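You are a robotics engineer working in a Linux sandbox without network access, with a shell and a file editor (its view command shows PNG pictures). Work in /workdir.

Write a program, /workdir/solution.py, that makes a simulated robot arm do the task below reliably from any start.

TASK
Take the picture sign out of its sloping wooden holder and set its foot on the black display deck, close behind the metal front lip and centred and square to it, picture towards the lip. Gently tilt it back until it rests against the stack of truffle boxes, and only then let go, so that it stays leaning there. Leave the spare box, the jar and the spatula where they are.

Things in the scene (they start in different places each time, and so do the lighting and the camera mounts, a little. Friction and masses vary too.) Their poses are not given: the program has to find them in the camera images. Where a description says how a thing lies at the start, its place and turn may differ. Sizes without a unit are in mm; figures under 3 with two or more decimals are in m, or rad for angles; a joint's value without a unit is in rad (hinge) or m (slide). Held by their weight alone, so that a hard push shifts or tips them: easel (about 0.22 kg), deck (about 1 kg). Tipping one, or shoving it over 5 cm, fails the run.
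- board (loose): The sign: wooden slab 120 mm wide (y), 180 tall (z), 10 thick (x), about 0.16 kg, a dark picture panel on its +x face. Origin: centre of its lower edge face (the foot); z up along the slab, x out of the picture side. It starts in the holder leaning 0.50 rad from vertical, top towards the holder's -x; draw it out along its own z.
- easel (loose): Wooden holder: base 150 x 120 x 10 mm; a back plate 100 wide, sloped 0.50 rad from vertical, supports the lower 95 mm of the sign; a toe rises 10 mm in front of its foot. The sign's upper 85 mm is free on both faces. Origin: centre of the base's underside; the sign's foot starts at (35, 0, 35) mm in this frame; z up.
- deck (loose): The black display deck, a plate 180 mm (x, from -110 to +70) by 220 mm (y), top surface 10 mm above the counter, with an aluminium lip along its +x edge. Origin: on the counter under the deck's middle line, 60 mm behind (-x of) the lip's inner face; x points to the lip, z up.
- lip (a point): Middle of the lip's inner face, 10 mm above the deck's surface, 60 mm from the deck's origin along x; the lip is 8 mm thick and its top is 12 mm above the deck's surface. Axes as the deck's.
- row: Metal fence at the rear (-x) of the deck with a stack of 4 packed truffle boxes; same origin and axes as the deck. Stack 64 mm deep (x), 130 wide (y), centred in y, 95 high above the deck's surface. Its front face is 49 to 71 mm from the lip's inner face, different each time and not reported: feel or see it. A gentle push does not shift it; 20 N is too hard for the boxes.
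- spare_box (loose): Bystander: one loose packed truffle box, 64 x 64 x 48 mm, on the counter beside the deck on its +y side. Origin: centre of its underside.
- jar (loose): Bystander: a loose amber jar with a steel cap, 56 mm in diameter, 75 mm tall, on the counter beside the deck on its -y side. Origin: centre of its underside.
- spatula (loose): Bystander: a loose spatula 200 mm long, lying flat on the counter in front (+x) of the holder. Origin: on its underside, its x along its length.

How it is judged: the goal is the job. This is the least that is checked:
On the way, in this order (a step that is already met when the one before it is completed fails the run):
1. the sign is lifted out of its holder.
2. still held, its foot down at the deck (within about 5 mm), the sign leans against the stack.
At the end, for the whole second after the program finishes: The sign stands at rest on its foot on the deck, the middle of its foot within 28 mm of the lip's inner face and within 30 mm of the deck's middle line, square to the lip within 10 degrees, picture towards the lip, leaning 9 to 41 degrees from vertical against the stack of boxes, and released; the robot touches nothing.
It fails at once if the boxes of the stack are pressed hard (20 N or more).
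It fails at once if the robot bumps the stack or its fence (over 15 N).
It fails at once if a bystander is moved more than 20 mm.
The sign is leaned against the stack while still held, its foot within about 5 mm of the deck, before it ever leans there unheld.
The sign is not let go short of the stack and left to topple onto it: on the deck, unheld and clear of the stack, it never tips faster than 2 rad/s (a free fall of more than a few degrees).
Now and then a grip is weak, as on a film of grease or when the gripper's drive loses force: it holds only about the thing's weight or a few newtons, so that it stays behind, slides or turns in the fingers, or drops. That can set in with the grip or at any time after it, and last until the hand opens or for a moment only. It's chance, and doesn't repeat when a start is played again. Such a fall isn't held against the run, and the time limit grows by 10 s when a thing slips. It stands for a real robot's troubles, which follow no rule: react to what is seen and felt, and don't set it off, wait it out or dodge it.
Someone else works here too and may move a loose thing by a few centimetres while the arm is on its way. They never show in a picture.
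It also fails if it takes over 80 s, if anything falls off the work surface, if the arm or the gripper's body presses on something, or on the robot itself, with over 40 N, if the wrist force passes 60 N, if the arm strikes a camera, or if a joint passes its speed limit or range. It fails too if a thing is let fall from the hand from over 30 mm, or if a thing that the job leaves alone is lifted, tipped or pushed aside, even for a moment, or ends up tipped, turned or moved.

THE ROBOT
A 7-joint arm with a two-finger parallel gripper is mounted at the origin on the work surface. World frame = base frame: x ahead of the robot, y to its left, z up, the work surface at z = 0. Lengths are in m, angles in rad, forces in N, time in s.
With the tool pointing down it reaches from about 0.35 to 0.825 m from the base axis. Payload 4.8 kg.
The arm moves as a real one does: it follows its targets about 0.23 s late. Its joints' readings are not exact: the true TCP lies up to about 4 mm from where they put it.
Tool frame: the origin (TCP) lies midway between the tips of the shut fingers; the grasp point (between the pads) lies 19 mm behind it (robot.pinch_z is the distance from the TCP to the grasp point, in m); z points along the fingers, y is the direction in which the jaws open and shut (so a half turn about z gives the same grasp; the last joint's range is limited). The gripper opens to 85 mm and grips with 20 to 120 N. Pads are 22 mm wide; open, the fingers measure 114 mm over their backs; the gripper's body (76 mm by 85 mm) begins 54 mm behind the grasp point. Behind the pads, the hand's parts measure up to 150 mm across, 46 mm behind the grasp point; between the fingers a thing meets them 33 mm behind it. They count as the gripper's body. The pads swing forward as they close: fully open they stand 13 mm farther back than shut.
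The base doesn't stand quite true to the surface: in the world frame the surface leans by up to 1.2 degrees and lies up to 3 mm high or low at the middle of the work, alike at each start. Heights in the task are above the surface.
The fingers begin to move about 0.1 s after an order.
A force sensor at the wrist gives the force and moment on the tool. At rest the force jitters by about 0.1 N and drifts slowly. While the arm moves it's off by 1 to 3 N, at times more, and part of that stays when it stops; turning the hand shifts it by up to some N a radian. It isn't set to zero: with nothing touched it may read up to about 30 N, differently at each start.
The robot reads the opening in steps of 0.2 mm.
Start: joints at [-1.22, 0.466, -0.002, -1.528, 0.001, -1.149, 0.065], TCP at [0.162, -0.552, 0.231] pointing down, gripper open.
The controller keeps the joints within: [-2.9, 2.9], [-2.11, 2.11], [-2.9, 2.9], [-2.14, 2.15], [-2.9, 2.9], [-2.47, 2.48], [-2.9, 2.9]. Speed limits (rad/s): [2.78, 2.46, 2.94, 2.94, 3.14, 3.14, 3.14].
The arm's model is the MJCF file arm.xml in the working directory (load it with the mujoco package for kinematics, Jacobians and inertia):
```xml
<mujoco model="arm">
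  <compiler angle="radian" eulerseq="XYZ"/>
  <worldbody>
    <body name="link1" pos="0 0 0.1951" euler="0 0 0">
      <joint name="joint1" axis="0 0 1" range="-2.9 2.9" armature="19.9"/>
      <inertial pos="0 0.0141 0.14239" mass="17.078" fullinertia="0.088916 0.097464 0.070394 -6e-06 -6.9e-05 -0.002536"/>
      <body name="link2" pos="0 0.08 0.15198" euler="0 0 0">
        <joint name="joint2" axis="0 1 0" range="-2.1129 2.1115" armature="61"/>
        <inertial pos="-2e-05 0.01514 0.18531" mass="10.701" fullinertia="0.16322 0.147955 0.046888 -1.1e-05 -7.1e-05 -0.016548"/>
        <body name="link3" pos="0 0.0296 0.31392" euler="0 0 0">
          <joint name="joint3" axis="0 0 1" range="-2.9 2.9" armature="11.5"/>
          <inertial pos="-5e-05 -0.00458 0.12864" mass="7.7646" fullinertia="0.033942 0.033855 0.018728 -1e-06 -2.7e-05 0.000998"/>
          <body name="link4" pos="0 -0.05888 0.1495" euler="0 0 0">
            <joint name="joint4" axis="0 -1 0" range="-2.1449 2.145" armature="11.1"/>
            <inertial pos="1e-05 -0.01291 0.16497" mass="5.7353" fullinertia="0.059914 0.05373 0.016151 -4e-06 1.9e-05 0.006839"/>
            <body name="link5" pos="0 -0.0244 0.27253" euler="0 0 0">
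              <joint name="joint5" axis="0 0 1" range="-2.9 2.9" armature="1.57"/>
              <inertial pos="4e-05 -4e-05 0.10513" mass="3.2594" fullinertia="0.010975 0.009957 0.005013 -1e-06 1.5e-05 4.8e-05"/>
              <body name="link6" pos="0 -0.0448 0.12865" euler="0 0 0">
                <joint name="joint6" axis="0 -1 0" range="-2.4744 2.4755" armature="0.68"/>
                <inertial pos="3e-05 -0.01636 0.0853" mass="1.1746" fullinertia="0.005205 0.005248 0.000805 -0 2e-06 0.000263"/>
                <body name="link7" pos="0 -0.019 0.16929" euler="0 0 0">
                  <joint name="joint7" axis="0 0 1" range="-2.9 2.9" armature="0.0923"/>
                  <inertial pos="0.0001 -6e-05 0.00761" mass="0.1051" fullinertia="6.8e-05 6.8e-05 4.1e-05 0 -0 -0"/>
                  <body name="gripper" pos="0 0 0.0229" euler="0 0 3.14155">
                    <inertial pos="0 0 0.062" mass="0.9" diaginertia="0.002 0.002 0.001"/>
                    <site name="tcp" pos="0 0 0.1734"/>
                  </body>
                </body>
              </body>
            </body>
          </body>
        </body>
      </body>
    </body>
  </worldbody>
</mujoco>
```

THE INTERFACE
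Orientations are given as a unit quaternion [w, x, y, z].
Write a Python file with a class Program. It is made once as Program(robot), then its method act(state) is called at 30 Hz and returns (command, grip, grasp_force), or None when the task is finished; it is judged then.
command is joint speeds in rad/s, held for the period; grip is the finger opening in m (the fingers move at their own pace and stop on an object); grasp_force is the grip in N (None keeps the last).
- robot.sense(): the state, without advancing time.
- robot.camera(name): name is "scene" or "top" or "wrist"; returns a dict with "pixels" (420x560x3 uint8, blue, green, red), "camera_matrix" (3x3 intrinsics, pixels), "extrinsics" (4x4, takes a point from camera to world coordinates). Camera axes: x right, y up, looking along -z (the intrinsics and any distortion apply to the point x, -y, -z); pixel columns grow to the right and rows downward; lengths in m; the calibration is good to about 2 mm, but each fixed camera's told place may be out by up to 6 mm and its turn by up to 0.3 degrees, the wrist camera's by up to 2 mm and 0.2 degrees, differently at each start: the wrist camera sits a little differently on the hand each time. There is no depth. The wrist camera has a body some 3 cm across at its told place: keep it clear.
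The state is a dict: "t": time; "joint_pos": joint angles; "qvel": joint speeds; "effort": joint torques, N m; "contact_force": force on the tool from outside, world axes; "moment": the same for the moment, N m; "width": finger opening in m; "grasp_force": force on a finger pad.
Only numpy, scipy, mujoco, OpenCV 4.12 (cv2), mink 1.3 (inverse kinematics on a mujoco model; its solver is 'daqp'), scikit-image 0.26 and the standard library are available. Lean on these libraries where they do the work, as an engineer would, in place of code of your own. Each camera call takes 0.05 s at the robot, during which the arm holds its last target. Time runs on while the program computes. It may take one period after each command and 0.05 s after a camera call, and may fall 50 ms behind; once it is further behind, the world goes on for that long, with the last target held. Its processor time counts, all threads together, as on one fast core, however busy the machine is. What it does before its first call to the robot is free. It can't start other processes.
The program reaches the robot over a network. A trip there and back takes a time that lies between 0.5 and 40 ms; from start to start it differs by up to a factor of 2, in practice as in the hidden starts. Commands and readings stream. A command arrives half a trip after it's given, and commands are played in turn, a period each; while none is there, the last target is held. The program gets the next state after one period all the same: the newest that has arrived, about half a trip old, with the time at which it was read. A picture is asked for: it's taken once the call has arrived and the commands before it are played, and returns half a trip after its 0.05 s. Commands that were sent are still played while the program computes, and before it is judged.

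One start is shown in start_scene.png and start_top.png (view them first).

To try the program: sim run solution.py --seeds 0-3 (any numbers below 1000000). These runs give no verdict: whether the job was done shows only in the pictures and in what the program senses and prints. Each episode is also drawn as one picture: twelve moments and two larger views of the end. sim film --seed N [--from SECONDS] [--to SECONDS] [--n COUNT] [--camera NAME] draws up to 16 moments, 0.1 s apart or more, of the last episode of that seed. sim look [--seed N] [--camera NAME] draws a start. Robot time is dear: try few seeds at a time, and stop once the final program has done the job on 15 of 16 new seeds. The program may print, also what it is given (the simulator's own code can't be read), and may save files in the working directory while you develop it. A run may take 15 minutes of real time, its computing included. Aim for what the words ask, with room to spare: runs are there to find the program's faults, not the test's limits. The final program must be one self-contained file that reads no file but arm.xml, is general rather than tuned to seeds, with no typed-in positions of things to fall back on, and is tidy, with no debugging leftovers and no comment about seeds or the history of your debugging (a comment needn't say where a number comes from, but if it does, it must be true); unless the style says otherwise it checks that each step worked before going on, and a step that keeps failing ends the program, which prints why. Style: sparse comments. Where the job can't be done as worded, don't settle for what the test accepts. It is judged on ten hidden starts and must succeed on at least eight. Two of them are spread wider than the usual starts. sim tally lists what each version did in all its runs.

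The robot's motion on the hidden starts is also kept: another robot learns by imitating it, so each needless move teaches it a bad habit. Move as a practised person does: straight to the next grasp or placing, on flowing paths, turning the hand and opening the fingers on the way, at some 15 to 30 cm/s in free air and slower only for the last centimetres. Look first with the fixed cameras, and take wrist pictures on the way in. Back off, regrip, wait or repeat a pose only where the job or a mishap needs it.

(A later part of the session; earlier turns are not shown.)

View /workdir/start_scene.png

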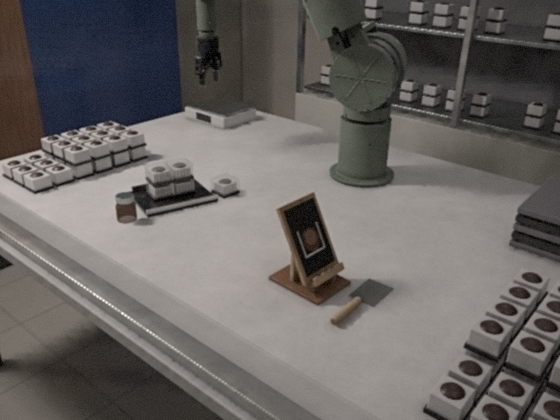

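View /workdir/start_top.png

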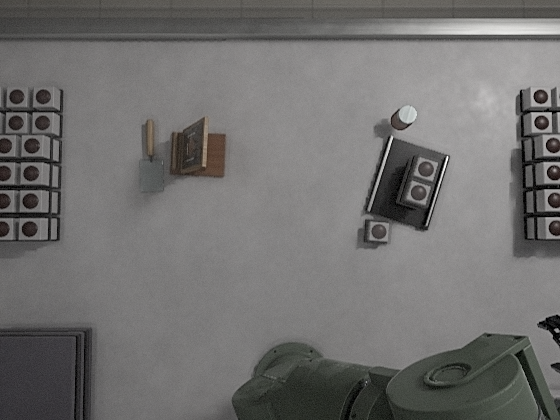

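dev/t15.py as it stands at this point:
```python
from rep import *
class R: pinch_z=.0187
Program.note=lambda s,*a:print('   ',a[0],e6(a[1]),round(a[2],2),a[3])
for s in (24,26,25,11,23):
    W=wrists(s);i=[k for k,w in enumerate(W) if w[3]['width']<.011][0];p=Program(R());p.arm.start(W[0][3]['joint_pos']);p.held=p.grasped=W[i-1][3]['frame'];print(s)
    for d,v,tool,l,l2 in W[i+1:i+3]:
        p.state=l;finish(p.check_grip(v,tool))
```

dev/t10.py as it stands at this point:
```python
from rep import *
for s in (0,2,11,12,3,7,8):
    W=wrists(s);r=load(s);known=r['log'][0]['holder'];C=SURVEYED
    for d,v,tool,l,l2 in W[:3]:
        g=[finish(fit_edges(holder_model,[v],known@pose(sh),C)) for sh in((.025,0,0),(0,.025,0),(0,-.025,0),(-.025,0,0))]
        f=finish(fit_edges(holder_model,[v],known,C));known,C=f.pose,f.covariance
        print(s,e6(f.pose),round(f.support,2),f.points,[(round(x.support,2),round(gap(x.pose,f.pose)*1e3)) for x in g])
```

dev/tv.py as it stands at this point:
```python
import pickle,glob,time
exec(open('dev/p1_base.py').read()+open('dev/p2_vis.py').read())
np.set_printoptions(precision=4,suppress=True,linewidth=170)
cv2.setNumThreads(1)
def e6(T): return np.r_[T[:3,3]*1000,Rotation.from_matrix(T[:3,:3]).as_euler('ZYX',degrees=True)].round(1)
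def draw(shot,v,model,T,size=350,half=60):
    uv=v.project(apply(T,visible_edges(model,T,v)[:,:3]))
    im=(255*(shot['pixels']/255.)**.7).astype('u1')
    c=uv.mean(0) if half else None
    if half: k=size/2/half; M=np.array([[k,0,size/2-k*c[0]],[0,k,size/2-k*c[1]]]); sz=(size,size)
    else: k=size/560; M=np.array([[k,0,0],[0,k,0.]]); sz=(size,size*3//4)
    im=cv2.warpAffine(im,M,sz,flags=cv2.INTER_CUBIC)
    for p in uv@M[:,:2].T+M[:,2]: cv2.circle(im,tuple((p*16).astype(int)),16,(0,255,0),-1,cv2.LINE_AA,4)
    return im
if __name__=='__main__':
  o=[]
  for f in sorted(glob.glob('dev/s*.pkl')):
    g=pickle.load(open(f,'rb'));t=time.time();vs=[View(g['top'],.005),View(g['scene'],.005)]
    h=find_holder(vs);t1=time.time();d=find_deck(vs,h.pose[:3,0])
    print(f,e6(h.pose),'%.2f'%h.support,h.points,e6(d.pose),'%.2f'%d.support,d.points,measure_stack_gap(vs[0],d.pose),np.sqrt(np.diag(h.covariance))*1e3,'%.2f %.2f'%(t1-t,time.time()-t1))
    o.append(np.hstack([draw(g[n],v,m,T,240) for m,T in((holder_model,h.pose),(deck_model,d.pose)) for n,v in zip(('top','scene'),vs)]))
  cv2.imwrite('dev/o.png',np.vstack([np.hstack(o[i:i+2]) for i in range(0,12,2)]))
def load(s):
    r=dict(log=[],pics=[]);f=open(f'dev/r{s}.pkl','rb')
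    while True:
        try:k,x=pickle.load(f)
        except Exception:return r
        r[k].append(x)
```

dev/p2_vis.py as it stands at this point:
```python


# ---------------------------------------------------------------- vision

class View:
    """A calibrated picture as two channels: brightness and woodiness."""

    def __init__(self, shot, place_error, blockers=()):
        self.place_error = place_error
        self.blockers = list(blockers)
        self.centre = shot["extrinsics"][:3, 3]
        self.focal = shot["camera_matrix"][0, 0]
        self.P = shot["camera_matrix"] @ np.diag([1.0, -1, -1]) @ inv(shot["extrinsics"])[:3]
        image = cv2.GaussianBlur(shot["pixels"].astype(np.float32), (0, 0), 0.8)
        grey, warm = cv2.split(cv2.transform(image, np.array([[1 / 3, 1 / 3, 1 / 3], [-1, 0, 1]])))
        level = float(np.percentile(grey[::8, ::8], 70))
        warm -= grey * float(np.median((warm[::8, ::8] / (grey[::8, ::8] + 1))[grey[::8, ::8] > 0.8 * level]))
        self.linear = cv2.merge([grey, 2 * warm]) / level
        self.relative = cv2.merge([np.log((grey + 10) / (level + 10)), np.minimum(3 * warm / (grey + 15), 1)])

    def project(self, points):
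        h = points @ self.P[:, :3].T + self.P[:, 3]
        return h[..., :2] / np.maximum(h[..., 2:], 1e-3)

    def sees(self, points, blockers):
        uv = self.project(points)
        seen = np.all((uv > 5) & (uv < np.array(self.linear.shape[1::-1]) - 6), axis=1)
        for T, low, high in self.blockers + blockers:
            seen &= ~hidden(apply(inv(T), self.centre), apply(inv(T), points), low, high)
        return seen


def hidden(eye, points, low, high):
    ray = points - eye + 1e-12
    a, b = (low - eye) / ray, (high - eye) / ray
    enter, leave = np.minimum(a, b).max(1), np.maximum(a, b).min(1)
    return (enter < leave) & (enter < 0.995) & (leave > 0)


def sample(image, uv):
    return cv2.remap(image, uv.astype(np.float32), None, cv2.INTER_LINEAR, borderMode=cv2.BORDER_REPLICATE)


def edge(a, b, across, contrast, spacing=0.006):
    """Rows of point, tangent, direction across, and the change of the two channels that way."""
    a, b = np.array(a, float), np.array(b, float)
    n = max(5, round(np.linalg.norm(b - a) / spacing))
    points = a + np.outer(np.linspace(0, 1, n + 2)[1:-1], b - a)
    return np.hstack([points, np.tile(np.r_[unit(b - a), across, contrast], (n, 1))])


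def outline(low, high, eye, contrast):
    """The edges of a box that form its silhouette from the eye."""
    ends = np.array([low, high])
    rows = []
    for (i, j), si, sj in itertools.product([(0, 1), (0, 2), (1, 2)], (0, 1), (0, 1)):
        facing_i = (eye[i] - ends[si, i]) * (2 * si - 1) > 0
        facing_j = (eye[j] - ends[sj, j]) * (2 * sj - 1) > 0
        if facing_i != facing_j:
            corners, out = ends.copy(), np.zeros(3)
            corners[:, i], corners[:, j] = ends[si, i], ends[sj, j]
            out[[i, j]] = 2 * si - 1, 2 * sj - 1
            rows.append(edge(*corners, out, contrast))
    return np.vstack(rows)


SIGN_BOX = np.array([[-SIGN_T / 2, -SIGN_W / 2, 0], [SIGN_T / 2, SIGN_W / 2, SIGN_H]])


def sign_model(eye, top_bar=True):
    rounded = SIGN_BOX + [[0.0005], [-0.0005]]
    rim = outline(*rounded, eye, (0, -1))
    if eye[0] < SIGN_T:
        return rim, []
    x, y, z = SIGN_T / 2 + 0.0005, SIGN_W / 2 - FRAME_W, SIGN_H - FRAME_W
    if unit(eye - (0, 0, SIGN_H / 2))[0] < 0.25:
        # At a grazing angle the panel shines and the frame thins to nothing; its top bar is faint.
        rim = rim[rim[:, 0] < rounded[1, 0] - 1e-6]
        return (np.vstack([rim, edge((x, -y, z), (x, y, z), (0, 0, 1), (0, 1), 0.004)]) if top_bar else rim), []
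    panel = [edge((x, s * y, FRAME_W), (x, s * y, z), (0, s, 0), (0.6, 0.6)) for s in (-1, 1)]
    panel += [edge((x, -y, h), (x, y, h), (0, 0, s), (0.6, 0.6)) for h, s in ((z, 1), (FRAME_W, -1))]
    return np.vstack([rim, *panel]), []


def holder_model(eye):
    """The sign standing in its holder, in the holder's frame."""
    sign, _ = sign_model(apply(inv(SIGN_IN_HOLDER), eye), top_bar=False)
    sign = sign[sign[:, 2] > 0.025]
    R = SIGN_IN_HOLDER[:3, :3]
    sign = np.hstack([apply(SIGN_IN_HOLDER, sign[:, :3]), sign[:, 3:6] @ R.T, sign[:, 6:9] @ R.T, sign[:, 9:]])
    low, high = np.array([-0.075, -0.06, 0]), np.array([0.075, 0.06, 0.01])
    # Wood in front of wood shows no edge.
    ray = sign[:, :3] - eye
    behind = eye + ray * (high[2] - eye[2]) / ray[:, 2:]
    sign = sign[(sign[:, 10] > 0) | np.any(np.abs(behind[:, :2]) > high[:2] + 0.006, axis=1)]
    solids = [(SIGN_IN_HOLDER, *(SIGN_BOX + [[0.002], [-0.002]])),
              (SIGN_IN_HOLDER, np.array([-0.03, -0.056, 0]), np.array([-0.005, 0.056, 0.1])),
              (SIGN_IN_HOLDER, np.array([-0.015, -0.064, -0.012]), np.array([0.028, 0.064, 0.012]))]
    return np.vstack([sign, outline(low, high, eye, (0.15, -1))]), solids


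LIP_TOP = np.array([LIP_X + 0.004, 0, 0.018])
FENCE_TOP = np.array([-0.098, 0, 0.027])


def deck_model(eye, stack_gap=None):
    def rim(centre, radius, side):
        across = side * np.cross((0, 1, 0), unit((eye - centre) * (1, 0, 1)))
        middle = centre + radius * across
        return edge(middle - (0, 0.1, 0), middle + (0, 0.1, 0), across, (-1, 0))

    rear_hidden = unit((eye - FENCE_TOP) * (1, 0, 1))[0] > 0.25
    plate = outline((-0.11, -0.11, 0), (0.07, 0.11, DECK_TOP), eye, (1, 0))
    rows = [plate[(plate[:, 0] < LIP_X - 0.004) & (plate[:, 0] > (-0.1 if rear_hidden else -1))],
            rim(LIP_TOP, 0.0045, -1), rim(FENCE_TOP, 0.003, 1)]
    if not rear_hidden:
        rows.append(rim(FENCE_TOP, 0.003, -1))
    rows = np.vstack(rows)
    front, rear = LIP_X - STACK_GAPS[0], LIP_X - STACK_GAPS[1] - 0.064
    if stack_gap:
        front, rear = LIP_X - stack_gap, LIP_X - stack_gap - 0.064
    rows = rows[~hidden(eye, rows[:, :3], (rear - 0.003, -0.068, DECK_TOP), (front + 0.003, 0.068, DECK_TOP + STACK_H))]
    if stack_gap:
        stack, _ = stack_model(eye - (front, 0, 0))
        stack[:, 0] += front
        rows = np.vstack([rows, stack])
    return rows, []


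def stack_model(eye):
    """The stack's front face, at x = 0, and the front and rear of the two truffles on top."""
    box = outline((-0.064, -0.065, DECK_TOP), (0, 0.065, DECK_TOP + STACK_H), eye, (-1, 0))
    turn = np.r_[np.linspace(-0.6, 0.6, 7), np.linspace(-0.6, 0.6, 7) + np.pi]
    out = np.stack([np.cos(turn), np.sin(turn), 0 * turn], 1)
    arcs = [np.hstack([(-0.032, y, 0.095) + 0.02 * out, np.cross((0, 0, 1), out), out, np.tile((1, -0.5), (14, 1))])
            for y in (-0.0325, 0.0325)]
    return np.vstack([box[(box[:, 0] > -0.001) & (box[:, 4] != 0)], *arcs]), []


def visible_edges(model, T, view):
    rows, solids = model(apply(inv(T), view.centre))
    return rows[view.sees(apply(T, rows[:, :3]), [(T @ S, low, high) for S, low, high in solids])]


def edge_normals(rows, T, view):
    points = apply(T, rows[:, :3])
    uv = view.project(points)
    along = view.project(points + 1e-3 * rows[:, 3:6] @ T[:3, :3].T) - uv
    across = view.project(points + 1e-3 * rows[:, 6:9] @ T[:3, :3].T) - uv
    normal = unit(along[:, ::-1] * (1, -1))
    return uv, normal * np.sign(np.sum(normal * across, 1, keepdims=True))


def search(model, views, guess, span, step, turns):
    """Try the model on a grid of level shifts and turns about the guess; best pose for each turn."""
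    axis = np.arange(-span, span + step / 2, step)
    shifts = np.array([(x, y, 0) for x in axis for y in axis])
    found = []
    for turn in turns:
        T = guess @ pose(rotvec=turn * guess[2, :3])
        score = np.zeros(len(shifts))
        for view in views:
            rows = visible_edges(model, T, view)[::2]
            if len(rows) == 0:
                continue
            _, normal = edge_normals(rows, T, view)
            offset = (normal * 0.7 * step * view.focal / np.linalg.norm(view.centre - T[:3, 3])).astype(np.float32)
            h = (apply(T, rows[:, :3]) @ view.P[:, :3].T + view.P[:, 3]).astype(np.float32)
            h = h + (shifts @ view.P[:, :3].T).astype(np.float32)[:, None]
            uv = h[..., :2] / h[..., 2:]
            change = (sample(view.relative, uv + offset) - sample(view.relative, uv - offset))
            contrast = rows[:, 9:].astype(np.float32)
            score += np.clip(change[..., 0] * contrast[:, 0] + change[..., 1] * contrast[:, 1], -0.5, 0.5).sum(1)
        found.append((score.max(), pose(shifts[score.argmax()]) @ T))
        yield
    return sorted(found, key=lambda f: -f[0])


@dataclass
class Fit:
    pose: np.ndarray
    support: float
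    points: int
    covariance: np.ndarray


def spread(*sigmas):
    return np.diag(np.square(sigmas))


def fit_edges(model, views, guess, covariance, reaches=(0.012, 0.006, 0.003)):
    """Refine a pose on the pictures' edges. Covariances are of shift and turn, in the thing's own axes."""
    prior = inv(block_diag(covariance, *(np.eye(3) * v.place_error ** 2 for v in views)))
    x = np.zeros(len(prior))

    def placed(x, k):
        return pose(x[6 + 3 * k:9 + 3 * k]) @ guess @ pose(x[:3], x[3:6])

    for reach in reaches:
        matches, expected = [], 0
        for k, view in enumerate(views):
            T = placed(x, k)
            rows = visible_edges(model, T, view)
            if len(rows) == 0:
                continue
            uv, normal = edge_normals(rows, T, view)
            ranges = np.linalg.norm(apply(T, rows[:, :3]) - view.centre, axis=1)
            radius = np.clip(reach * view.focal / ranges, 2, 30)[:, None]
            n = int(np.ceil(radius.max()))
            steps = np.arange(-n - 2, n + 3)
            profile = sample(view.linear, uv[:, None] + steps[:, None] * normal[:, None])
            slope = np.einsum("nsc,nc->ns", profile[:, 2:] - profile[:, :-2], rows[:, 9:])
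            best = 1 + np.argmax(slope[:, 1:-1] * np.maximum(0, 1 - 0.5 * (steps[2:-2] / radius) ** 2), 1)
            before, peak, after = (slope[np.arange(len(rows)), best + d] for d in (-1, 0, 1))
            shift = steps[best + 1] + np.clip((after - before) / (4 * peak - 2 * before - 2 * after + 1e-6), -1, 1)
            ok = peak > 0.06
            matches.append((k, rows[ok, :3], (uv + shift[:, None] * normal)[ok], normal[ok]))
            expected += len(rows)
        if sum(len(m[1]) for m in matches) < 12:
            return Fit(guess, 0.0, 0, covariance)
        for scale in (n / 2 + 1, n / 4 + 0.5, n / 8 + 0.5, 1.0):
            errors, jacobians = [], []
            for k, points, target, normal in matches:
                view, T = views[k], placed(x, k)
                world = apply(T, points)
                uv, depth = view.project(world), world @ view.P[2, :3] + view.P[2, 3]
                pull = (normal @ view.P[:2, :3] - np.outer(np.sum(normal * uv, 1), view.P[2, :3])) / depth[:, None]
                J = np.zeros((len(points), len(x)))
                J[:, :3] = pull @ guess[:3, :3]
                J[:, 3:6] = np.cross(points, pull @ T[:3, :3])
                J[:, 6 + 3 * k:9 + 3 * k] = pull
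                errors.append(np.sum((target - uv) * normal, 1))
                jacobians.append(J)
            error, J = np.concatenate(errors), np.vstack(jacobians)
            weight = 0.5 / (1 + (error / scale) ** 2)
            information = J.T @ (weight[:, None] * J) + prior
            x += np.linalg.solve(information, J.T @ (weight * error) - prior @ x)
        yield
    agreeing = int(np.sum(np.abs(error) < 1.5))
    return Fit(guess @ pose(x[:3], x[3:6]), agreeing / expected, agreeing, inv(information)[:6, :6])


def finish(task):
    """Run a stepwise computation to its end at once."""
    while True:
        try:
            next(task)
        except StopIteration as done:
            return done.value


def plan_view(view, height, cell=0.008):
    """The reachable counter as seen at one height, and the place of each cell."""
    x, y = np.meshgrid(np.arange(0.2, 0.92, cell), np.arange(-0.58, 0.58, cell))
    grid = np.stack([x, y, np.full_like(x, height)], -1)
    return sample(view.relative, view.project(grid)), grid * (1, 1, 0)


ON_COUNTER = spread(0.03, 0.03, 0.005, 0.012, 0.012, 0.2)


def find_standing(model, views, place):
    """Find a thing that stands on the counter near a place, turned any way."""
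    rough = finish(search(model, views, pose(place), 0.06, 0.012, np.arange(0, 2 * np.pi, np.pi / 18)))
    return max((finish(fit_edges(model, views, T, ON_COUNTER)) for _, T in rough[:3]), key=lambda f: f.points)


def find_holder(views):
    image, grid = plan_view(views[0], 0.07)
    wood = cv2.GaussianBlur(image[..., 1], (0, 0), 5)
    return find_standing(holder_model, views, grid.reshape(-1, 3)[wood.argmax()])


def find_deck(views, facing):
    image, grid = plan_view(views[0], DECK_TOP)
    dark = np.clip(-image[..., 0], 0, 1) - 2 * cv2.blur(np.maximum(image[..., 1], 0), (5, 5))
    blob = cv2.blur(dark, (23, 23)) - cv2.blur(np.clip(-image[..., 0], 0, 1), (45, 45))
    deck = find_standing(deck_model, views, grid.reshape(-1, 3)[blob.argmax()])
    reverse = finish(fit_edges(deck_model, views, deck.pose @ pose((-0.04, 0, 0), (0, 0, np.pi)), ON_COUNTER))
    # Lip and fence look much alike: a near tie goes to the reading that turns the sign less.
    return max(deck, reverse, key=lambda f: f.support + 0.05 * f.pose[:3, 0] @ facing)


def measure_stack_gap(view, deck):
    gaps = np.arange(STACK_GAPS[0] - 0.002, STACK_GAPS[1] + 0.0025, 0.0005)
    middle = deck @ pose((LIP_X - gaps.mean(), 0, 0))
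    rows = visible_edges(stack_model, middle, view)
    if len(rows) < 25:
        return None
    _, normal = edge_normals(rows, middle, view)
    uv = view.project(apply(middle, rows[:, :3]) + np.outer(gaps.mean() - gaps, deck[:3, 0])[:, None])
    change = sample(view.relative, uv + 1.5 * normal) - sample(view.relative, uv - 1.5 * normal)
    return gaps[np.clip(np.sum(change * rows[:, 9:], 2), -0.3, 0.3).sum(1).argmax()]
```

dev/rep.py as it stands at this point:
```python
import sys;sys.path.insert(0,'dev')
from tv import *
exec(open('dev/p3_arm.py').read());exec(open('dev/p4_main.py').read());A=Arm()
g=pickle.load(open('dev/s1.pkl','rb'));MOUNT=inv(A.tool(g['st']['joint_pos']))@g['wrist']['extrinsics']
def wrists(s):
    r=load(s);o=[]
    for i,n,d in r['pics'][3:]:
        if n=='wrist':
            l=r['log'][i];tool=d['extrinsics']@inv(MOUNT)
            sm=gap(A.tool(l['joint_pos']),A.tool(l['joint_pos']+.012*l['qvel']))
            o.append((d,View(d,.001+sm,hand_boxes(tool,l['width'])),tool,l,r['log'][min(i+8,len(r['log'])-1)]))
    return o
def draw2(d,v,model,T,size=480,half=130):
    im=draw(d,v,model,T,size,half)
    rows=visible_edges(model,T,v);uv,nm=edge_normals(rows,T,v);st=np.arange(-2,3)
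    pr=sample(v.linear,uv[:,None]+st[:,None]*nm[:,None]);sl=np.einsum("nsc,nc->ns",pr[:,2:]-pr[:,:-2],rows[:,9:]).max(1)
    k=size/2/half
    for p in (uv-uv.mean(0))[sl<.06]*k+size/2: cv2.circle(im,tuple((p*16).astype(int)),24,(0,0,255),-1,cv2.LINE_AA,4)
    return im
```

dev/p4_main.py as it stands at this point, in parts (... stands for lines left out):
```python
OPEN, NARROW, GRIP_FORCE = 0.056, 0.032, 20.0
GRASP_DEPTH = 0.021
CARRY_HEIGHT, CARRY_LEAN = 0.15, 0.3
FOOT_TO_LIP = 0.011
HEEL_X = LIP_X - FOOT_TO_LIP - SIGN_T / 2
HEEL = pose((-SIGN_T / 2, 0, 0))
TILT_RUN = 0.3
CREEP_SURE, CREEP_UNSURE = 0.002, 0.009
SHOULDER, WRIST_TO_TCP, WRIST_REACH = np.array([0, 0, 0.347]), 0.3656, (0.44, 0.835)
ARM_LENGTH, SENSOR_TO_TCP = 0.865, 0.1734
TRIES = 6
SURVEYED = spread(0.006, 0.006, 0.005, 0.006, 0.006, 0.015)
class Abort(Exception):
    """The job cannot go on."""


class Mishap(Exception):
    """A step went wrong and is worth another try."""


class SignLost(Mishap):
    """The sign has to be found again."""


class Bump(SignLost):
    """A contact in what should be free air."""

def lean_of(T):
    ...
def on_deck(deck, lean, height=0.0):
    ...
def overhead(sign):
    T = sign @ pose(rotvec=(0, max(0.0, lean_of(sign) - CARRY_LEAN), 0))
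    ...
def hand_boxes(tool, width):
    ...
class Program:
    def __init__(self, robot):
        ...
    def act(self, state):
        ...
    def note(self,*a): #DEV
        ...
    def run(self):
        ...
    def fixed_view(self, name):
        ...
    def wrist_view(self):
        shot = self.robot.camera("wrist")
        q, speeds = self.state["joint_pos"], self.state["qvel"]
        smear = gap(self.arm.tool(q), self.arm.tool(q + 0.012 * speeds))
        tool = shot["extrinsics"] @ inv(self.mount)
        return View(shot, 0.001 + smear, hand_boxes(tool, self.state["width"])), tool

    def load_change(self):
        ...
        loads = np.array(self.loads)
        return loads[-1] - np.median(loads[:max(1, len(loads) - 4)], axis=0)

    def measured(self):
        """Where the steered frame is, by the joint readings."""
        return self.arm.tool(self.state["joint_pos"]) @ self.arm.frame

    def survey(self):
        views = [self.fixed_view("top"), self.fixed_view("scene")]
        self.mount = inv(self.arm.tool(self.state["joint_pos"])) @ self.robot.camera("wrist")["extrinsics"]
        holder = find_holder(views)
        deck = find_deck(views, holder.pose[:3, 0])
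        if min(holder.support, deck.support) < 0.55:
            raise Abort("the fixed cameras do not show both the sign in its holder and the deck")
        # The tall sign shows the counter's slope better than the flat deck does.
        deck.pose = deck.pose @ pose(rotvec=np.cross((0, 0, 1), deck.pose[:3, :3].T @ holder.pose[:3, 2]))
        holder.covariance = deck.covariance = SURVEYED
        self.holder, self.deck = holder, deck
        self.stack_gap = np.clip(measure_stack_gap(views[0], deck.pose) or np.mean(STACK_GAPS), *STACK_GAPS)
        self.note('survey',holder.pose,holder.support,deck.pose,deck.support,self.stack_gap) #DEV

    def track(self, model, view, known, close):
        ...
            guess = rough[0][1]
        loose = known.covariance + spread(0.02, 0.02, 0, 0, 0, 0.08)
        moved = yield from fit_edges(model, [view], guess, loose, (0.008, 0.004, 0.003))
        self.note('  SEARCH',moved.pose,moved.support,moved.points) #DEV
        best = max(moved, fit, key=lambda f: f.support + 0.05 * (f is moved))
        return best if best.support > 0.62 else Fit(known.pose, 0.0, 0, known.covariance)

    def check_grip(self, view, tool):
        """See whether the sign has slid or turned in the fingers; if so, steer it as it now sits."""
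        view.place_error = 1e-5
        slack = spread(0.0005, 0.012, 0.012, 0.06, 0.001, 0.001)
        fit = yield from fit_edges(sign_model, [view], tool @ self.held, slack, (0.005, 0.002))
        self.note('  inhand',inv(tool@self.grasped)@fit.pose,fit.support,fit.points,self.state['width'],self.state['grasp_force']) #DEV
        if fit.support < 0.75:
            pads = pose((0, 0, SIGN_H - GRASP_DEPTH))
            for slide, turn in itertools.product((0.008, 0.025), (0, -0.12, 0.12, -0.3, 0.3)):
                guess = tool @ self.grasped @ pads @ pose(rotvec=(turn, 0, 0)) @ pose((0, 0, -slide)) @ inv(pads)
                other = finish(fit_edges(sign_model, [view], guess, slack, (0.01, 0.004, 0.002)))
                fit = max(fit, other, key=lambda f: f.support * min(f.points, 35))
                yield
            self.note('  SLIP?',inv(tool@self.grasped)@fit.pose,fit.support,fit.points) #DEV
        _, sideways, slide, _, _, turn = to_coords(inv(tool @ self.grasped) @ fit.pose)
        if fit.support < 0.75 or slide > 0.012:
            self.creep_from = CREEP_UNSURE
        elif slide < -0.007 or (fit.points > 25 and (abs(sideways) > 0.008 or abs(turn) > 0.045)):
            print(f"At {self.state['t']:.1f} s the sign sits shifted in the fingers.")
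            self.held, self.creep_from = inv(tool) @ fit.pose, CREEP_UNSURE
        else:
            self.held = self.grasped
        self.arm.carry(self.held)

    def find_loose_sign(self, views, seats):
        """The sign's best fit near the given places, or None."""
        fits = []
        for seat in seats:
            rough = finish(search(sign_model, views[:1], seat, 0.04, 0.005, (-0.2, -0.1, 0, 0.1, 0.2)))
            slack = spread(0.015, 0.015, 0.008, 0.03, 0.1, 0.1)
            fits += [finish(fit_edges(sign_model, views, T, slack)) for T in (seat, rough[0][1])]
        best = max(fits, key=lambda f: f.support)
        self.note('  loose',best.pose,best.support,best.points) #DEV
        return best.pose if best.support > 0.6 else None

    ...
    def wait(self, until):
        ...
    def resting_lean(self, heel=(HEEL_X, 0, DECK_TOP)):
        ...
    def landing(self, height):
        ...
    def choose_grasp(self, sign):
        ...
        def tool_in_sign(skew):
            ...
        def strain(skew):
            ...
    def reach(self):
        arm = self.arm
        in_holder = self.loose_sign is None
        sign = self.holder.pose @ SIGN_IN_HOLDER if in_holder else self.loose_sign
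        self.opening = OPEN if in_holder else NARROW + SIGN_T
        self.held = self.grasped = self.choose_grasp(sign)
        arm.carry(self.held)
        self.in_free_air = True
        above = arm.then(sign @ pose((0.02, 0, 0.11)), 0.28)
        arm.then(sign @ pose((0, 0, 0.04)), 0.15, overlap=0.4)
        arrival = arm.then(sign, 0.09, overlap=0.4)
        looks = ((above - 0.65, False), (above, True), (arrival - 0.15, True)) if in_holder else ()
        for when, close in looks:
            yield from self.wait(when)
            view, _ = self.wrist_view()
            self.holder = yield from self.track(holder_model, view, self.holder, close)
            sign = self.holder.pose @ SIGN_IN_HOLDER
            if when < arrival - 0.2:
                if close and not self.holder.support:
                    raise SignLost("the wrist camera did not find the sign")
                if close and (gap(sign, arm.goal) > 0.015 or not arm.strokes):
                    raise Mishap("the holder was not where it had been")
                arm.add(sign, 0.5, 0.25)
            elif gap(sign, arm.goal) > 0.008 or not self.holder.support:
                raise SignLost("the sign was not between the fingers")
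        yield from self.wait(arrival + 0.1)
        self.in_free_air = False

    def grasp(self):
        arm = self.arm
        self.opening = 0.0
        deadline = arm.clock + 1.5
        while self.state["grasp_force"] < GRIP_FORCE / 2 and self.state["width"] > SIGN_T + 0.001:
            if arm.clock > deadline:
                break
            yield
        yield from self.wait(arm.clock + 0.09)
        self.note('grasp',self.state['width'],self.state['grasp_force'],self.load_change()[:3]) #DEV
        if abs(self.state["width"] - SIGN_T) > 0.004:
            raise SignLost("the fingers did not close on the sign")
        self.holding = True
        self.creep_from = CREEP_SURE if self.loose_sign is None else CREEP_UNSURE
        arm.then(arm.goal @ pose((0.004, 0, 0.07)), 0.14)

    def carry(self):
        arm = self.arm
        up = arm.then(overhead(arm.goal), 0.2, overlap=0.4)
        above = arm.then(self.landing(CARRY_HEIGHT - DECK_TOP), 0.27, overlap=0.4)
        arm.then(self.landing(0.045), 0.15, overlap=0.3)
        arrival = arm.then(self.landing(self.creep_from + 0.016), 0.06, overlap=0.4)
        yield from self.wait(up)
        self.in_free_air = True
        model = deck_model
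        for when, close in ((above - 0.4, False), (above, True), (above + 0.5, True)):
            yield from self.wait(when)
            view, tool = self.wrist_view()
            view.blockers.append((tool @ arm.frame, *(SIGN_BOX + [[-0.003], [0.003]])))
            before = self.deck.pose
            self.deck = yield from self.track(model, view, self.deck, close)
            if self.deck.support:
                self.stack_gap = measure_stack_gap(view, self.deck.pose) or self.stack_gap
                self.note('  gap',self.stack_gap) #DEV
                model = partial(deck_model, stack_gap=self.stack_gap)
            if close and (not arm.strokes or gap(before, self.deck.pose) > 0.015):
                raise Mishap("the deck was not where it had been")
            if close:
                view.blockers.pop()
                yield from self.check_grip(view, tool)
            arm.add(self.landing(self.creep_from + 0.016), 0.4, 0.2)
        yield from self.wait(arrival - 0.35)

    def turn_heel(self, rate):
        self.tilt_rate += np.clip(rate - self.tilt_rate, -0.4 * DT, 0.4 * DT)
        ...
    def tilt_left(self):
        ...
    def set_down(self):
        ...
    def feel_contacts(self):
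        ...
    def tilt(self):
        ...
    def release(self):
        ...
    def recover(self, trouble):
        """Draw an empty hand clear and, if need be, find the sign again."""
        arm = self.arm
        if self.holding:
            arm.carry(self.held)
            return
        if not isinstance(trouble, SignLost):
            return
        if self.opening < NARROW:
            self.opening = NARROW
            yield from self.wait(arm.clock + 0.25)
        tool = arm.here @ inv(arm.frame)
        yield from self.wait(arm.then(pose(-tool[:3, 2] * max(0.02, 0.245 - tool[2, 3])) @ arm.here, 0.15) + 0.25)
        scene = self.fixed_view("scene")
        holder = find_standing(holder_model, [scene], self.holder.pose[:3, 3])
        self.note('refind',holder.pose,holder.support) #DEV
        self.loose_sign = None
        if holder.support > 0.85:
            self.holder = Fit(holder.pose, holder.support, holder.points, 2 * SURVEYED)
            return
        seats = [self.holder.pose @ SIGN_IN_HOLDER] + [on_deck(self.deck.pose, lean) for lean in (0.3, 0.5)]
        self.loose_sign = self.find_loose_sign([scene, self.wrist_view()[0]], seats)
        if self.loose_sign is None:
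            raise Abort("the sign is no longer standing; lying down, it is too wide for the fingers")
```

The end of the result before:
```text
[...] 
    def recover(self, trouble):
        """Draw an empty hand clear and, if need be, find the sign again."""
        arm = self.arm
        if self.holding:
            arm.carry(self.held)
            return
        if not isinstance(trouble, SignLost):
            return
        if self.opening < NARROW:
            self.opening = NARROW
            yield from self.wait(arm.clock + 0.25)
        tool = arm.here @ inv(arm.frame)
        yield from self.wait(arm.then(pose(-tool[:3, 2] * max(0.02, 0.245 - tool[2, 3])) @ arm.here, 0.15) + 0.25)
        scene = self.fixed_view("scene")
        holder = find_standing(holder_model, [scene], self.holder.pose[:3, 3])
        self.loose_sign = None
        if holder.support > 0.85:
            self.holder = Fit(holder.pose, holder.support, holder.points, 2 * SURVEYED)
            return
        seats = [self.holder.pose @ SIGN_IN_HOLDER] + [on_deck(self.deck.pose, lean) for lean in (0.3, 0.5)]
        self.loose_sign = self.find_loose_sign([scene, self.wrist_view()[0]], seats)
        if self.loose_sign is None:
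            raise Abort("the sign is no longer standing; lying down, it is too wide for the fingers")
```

```bash
cd /workdir; cat > dev/t16.py <<'E'
from rep import *
o=[]
for s,ks in((24,(0,1,2)),(22,(1,))):
  W=wrists(s);i=[k for k,w in enumerate(W) if w[3]['width']<.011][0]
  for k in ks:
    d,v,tool,l,l2=W[i+k];o.append(draw2(d,v,sign_model,tool@W[i-1][3]['frame'],480,80))
    c=cv2.resize(np.clip(v.linear[120:280,230:390,1]*400+80,0,255).astype('u1'),(480,480));o[-1]=np.vstack([o[-1],cv2.cvtColor(c,cv2.COLOR_GRAY2BGR)])
cv2.imwrite('dev/o.png',np.hstack(o))
E
python dev/t16.py
```

View /workdir/dev/o.png

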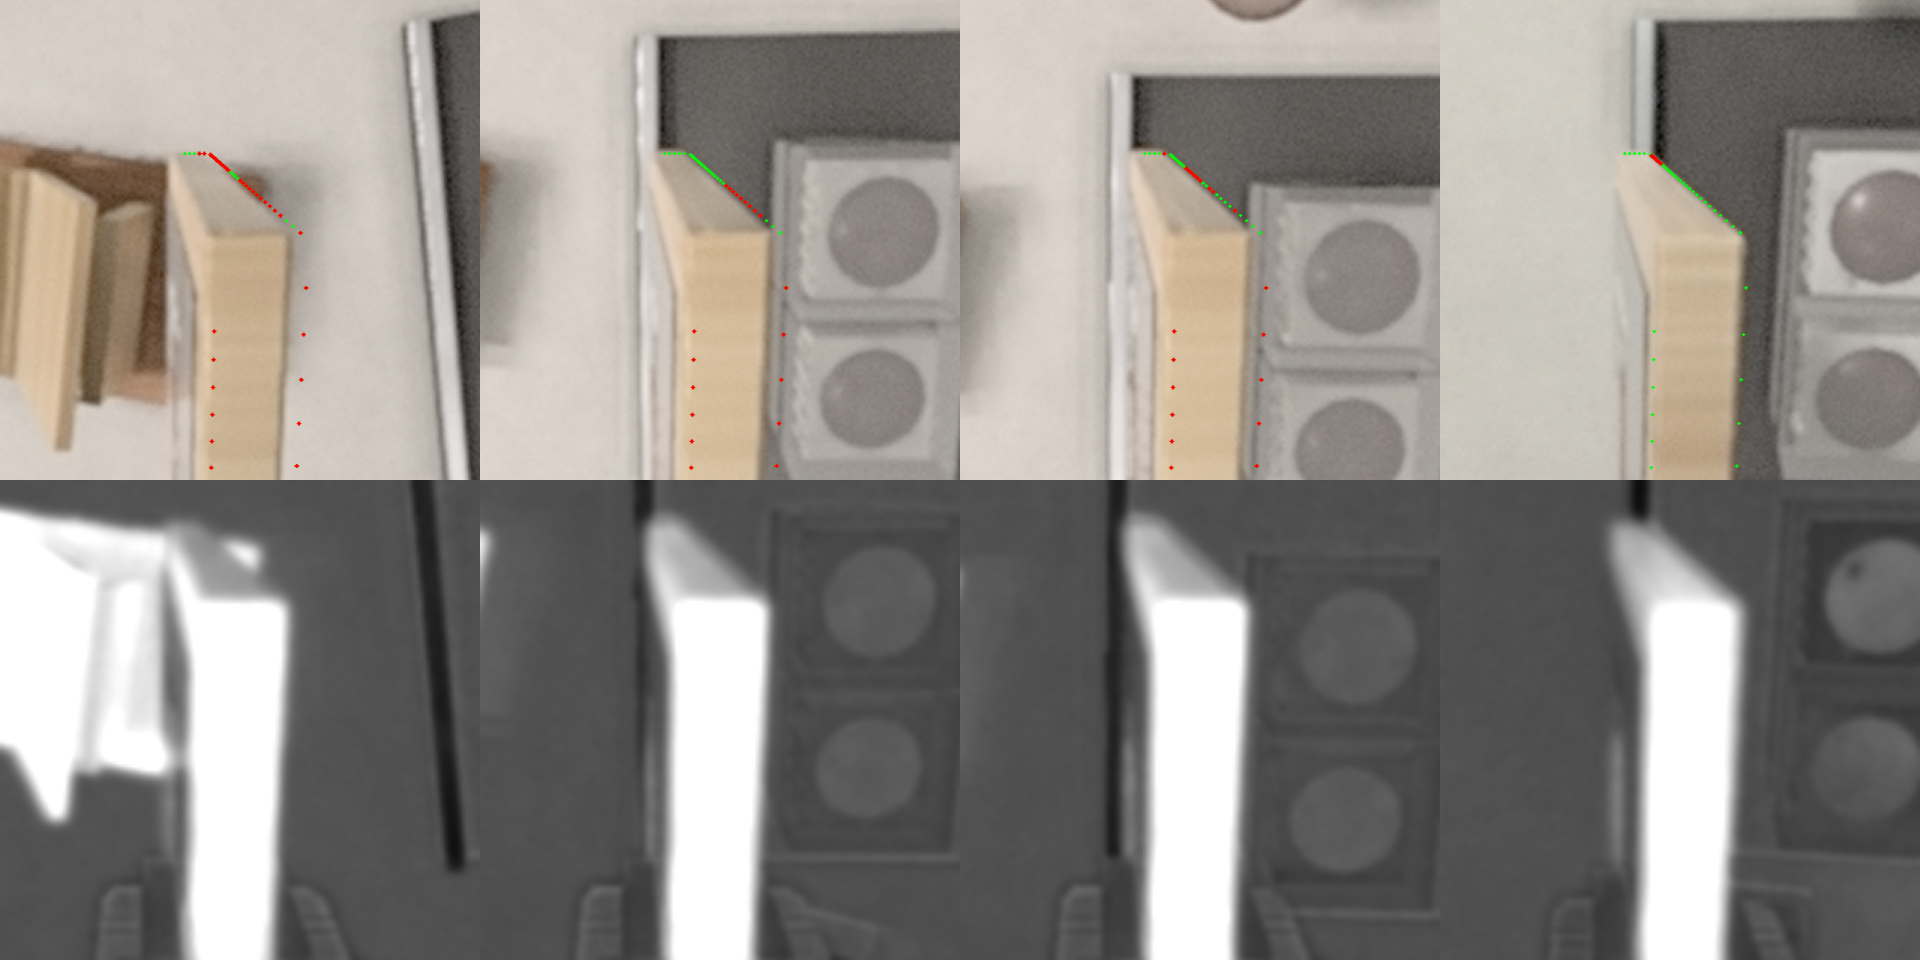

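```bash
cd /workdir; python - <<'E'
p='dev/p2_vis.py';s=open(p).read()
s=s.replace('''        rim = rim[rim[:, 0] < rounded[1, 0] - 1e-6]
''','''        rim = rim[rim[:, 0] < rounded[1, 0] - 1e-6]
        rim[:, 9:] *= 2
''')
s=s.replace("def visible_edges",'''def pads_model(eye):
    """The tips of the fully open pads, in the tool's frame."""
    return np.vstack([edge((-0.01, side * 0.0425, -0.013), (0.01, side * 0.0425, -0.013), (0, -side, 0), (1, 0), 0.002)
                      for side in (-1, 1)]), []


def visible_edges''')
open(p,'w').write(s)
p='dev/p4_main.py';s=open(p).read()
s=s.replace('''        self.mount = inv(self.arm.tool(self.state["joint_pos"])) @ self.robot.camera("wrist")["extrinsics"]
''','''        self.calibrate_wrist(self.robot.camera("wrist"))
''').replace('''    def survey(self):''','''    def calibrate_wrist(self, shot):
        """Correct the camera's told place along the jaws' axis by where it sees the pads."""
        tool = self.arm.tool(self.state["joint_pos"])
        slack = spread(1e-5, 0.003, 0.003, 1e-5, 1e-5, 1e-5)
        pads = finish(fit_edges(pads_model, [View(shot, 1e-5)], tool, slack, (0.005, 0.002)))
        offset = (inv(tool) @ pads.pose)[1, 3] if pads.support > 0.7 else 0.0
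        self.note('mount',inv(tool)@pads.pose,pads.support,pads.points) #DEV
        self.told_mount = inv(tool) @ shot["extrinsics"]
        self.mount = pose((0, -offset, 0)) @ self.told_mount

    def survey(self):''').replace('''        tool = shot["extrinsics"] @ inv(self.mount)
        return View(shot, 0.001 + smear, hand_boxes(tool, self.state["width"])), tool''','''        tool = shot["extrinsics"] @ inv(self.told_mount)
        shot = dict(shot, extrinsics=tool @ self.mount)
        return View(shot, 0.001 + smear, hand_boxes(tool, self.state["width"])), tool''')
a=s.index("    def check_grip");b=s.index("    def find_loose_sign")
s=s[:a]+'''    def check_grip(self, view, tool):
        """See whether the sign has slid or turned in the fingers."""
        view.place_error = 1e-5
        fit = yield from fit_edges(sign_model, [view], tool @ self.held, IN_FINGERS, (0.005, 0.002))
        self.note('  inhand',inv(tool@self.held)@fit.pose,fit.support,fit.points,self.state['width'],self.state['grasp_force']) #DEV
        _, sideways, slide, _, _, turn = to_coords(inv(tool @ self.held) @ fit.pose)
        if fit.support < 0.75:
            if self.grip_remeasured:
                return
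        elif slide > -0.007 and abs(sideways) < 0.008 and abs(turn) < 0.045:
            return
        raise Shifted("the sign seems to have shifted in the fingers")

    def remeasure_grip(self):
        """Edge-on alone, a turned sign is easily misread; the scene camera sees its face."""
        yield from self.wait(self.arm.clock + 0.3)
        wrist, tool = self.wrist_view()
        wrist.place_error = 1e-5
        views = [wrist, self.fixed_view("scene")]
        pads = pose((0, 0, SIGN_H - GRASP_DEPTH))
        guesses = [tool @ self.held @ pads @ pose(rotvec=(turn, 0, 0)) @ pose((0, 0, -slide)) @ inv(pads)
                   for slide, turn in itertools.product((0, 0.018), (0, -0.15, 0.15, -0.35, 0.35))]
        fit = max((finish(fit_edges(sign_model, views, T, IN_FINGERS)) for T in guesses), key=lambda f: f.points)
        self.note('  SLIP?',inv(tool@self.held)@fit.pose,fit.support,fit.points) #DEV
        if fit.support > 0.6:
            self.held = inv(tool) @ fit.pose
        self.grip_remeasured, self.creep_from = True, CREEP_UNSURE

'''+s[b:]
s=s.replace("self.held = self.grasped = ","self.held = ").replace("        self.holding = True\n","        self.holding, self.grip_remeasured = True, False\n")
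s=s.replace("TRIES = 6\n","TRIES = 6\nIN_FINGERS = spread(0.0005, 0.012, 0.012, 0.06, 0.001, 0.001)\n")
s=s.replace('''class SignLost''','''class Shifted(Mishap):
    """The sign may no longer sit in the fingers as it was grasped."""


class SignLost''',1)
s=s.replace('''        if self.holding:
            arm.carry(self.held)
''','''        if self.holding:
            if isinstance(trouble, (Shifted, Bump)):
                yield from self.remeasure_grip()
            arm.carry(self.held)
''').replace('"""Draw an empty hand clear and, if need be, find the sign again."""','"""Find out again where the sign is: in the fingers, or, once the hand is clear, where it stands."""')
s=s.replace('''            if close:
                view.blockers.pop()
                yield from self.check_grip(view, tool)
            arm.add(self.landing(self.creep_from + 0.016), 0.4, 0.2)
''','''            arm.add(self.landing(self.creep_from + 0.016), 0.4, 0.2)
            if close:
                view.blockers.pop()
                yield from self.check_grip(view, tool)
''')
open(p,'w').write(s)
E
cat > dev/t15.py <<'E'
from rep import *
class R: pinch_z=.0187
Program.note=lambda s,*a:print('   ',a[0],e6(a[1]),round(a[2],2),a[3],end='')
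for s in (24,26,25,11,23,2,7,8,0,20,21,22):
    r=load(s);W=wrists(s);i=[k for k,w in enumerate(W) if w[3]['width']<.011][0];p=Program(R());p.arm.start(W[0][3]['joint_pos']);p.held=W[i-1][3]['frame'];print('\n',s,end='')
    p.state=r['log'][0];p.calibrate_wrist(r['pics'][2][2]);p.grip_remeasured=False
    for d,v,tool,l,l2 in W[i+1:i+3]:
        p.state=l;p.robot.camera=lambda n:d
        try: finish(p.check_grip(*p.wrist_view()))
        except Shifted: print(' SHIFTED',end='')
E
python dev/t15.py | sed 's/  */ /g'; python dev/t10.py | cut -c1-70 | awk '{print $1,$(NF-5),$0}' | cut -c1-75 | head -30
```

```text

 24 mount [ 0. -3. -1.3 -0. -0. -0. ] 1.0 20 inhand [-0.2 -1. 6.3 -0. -0. -0.1] 1.0 46 inhand [-0.2 0.3 6.1 -0. -0. 0.3] 1.0 47
 26 mount [ 0. -1.8 -2.6 0. 0. -0. ] 1.0 20 inhand [ -0.4 -16.1 -8.1 -0. -0. -6.1] 0.88 42 SHIFTED inhand [ -0.4 -16.7 -8.2 -0. -0. -6.4] 0.9 43 SHIFTED
 25 mount [-0. -2.8 -2.1 0. 0. -0. ] 1.0 20 inhand [-0.3 1.2 7.7 -0. -0. -0.5] 1.0 20 inhand [-0.4 2. 8.4 -0. -0. -0.2] 1.0 20
 11 mount [ 0. -0.9 -1.4 -0. 0. -0. ] 1.0 20 inhand [-0.9 -2. 1.7 -0. -0. -0.6] 0.89 39 inhand [-0.7 -2.5 4. -0. -0. -0.5] 0.88 38
 23 mount [ 0. -1.3 -3.7 0. -0. -0. ] 1.0 20 inhand [ 0. -3.3 5.7 -0. 0. -0.9] 0.87 40 inhand [ 0.3 -2.5 9.9 0. 0. -0.8] 0.87 40
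 2 mount [ 0. -1.2 -1.9 0. 0. -0. ] 1.0 20 inhand [-0.2 0.2 5.1 -0. -0. -0. ] 0.93 43 inhand [-0.2 0.1 5.8 -0. -0. -0. ] 0.98 45
 7 mount [-0. -2.1 -2.3 -0. -0. -0. ] 1.0 20 inhand [-0.1 -0.8 6. -0. -0. 0.5] 0.91 43 inhand [-0.1 -2.6 5.5 0. 0. -0.2] 0.91 43
 8 mount [-0. -2.1 -2.6 0. 0. -0. ] 1.0 20 inhand [-0.7 -0.3 3.2 -0. -0. -0.4] 1.0 47 inhand [-0.7 -0.4 4.7 -0. -0. -0.6] 0.96 44
 0 mount [ 0. -1. -2.3 0. 0. -0. ] 1.0 20 inhand [-0.1 -1.1 6.1 -0. -0. 0.1] 0.98 46 inhand [-0.1 -1.2 7.2 -0. -0. 0. ] 0.98 46
 20 mount [-0. -1.4 -2.8 0. -0. -0. ] 1.0 20 inhand [ 0.1 -0.6 6. -0. 0. 0.4] 0.98 46 inhand [ 0.1 -1.3 6.1 -0. 0. 0.1] 1.0 47
 21 mount [ 0. -1.4 -2.6 0. -0. -0. ] 1.0 20 inhand [-0.1 -2.4 3.8 -0. 0. -0.3] 0.94 44 inhand [-0.2 -2.2 4.5 -0. -0. -0.3] 0.94 44
 22 mount [ 0. -1.3 -1.5 0. 0. -0. ] 1.0 20 inhand [-0.5 -0.6 2.5 -0. -0. 0.2] 0.77 37 inhand [-0.2 -2.2 4. -0. -0. -0.3] 0.98 460 0.9 0 [701.7 -59.4   2.7  94.9   0.2  -0.5] 0.9 90 [(0.42, 17), (0.83, 12
0 1.0 0 [700.7 -60.    2.4  95.    0.2  -0.5] 1.0 59 [(0.41, 27), (0.35, 24
0 1.0 0 [699.8 -60.5   2.1  95.    0.2  -0.5] 1.0 58 [(0.46, 26), (0.42, 24
2 -0.4] 2 [ 547.8 -145.4    0.6   68.    -0.2   -0.4] 1.0 126 [(1.0, 8), (1
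2 -0.4] 2 [ 546.1 -145.6    0.2   68.    -0.1   -0.4] 1.0 58 [(0.43, 23), (
2 -0.4] 2 [ 545.3 -146.4    0.2   68.    -0.1   -0.4] 0.97 39 [(0.48, 24), 
11 0.96 11 [425.2 -99.    1.2  71.6  -0.2  -0.5] 0.96 108 [(0.96, 8), (0.3,
11 0.99 11 [424.4 -98.5  -0.4  71.6  -0.1  -0.5] 0.99 73 [(0.28, 23), (0.48
11 -0.6] 11 [ 424.1 -100.5   -0.9   71.3    0.    -0.6] 0.99 66 [(0.34, 23)
12 0.87 12 [540.2 356.9   1.2  70.4  -0.5  -0.4] 0.87 59 [(0.84, 9), (0.78,
12 1.0 12 [539.7 357.2  -0.   70.4  -0.3  -0.4] 1.0 59 [(0.47, 20), (0.4, 2
12 1.0 12 [539.5 357.1  -0.5  70.4  -0.2  -0.4] 1.0 58 [(0.51, 22), (0.41, 
3 0.83 3 [473.9 260.4   3.1  72.2   0.2  -0.4] 0.83 55 [(0.82, 12), (0.87, 
3 1.0 3 [473.  262.3  -0.8  72.2  -0.   -0.3] 1.0 60 [(0.45, 21), (0.34, 24
3 1.0 3 [473.1 262.1  -1.   72.3   0.1  -0.3] 1.0 48 [(0.47, 21), (0.39, 25
7 0.95 7 [545.1 363.4  -0.8  99.    0.3  -0.1] 0.95 107 [(0.94, 9), (0.32, 
7 0.98 7 [545.3 363.2  -0.9  98.9   0.2  -0.1] 0.98 59 [(0.53, 21), (0.41, 
7 0.98 7 [545.8 362.6  -0.5  99.    0.2  -0.1] 0.98 41 [(0.48, 22), (0.53, 
8 -0.2] 8 [ 567.1 -253.4    2.    80.7    0.1   -0.2] 0.94 108 [(0.95, 8), 
8 -0.2] 8 [ 566.4 -252.8    2.5   80.8   -0.    -0.2] 1.0 59 [(0.42, 20), (
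8 -0.2] 8 [ 565.2 -253.     2.2   80.8    0.    -0.2] 1.0 40 [(0.46, 21), (
```

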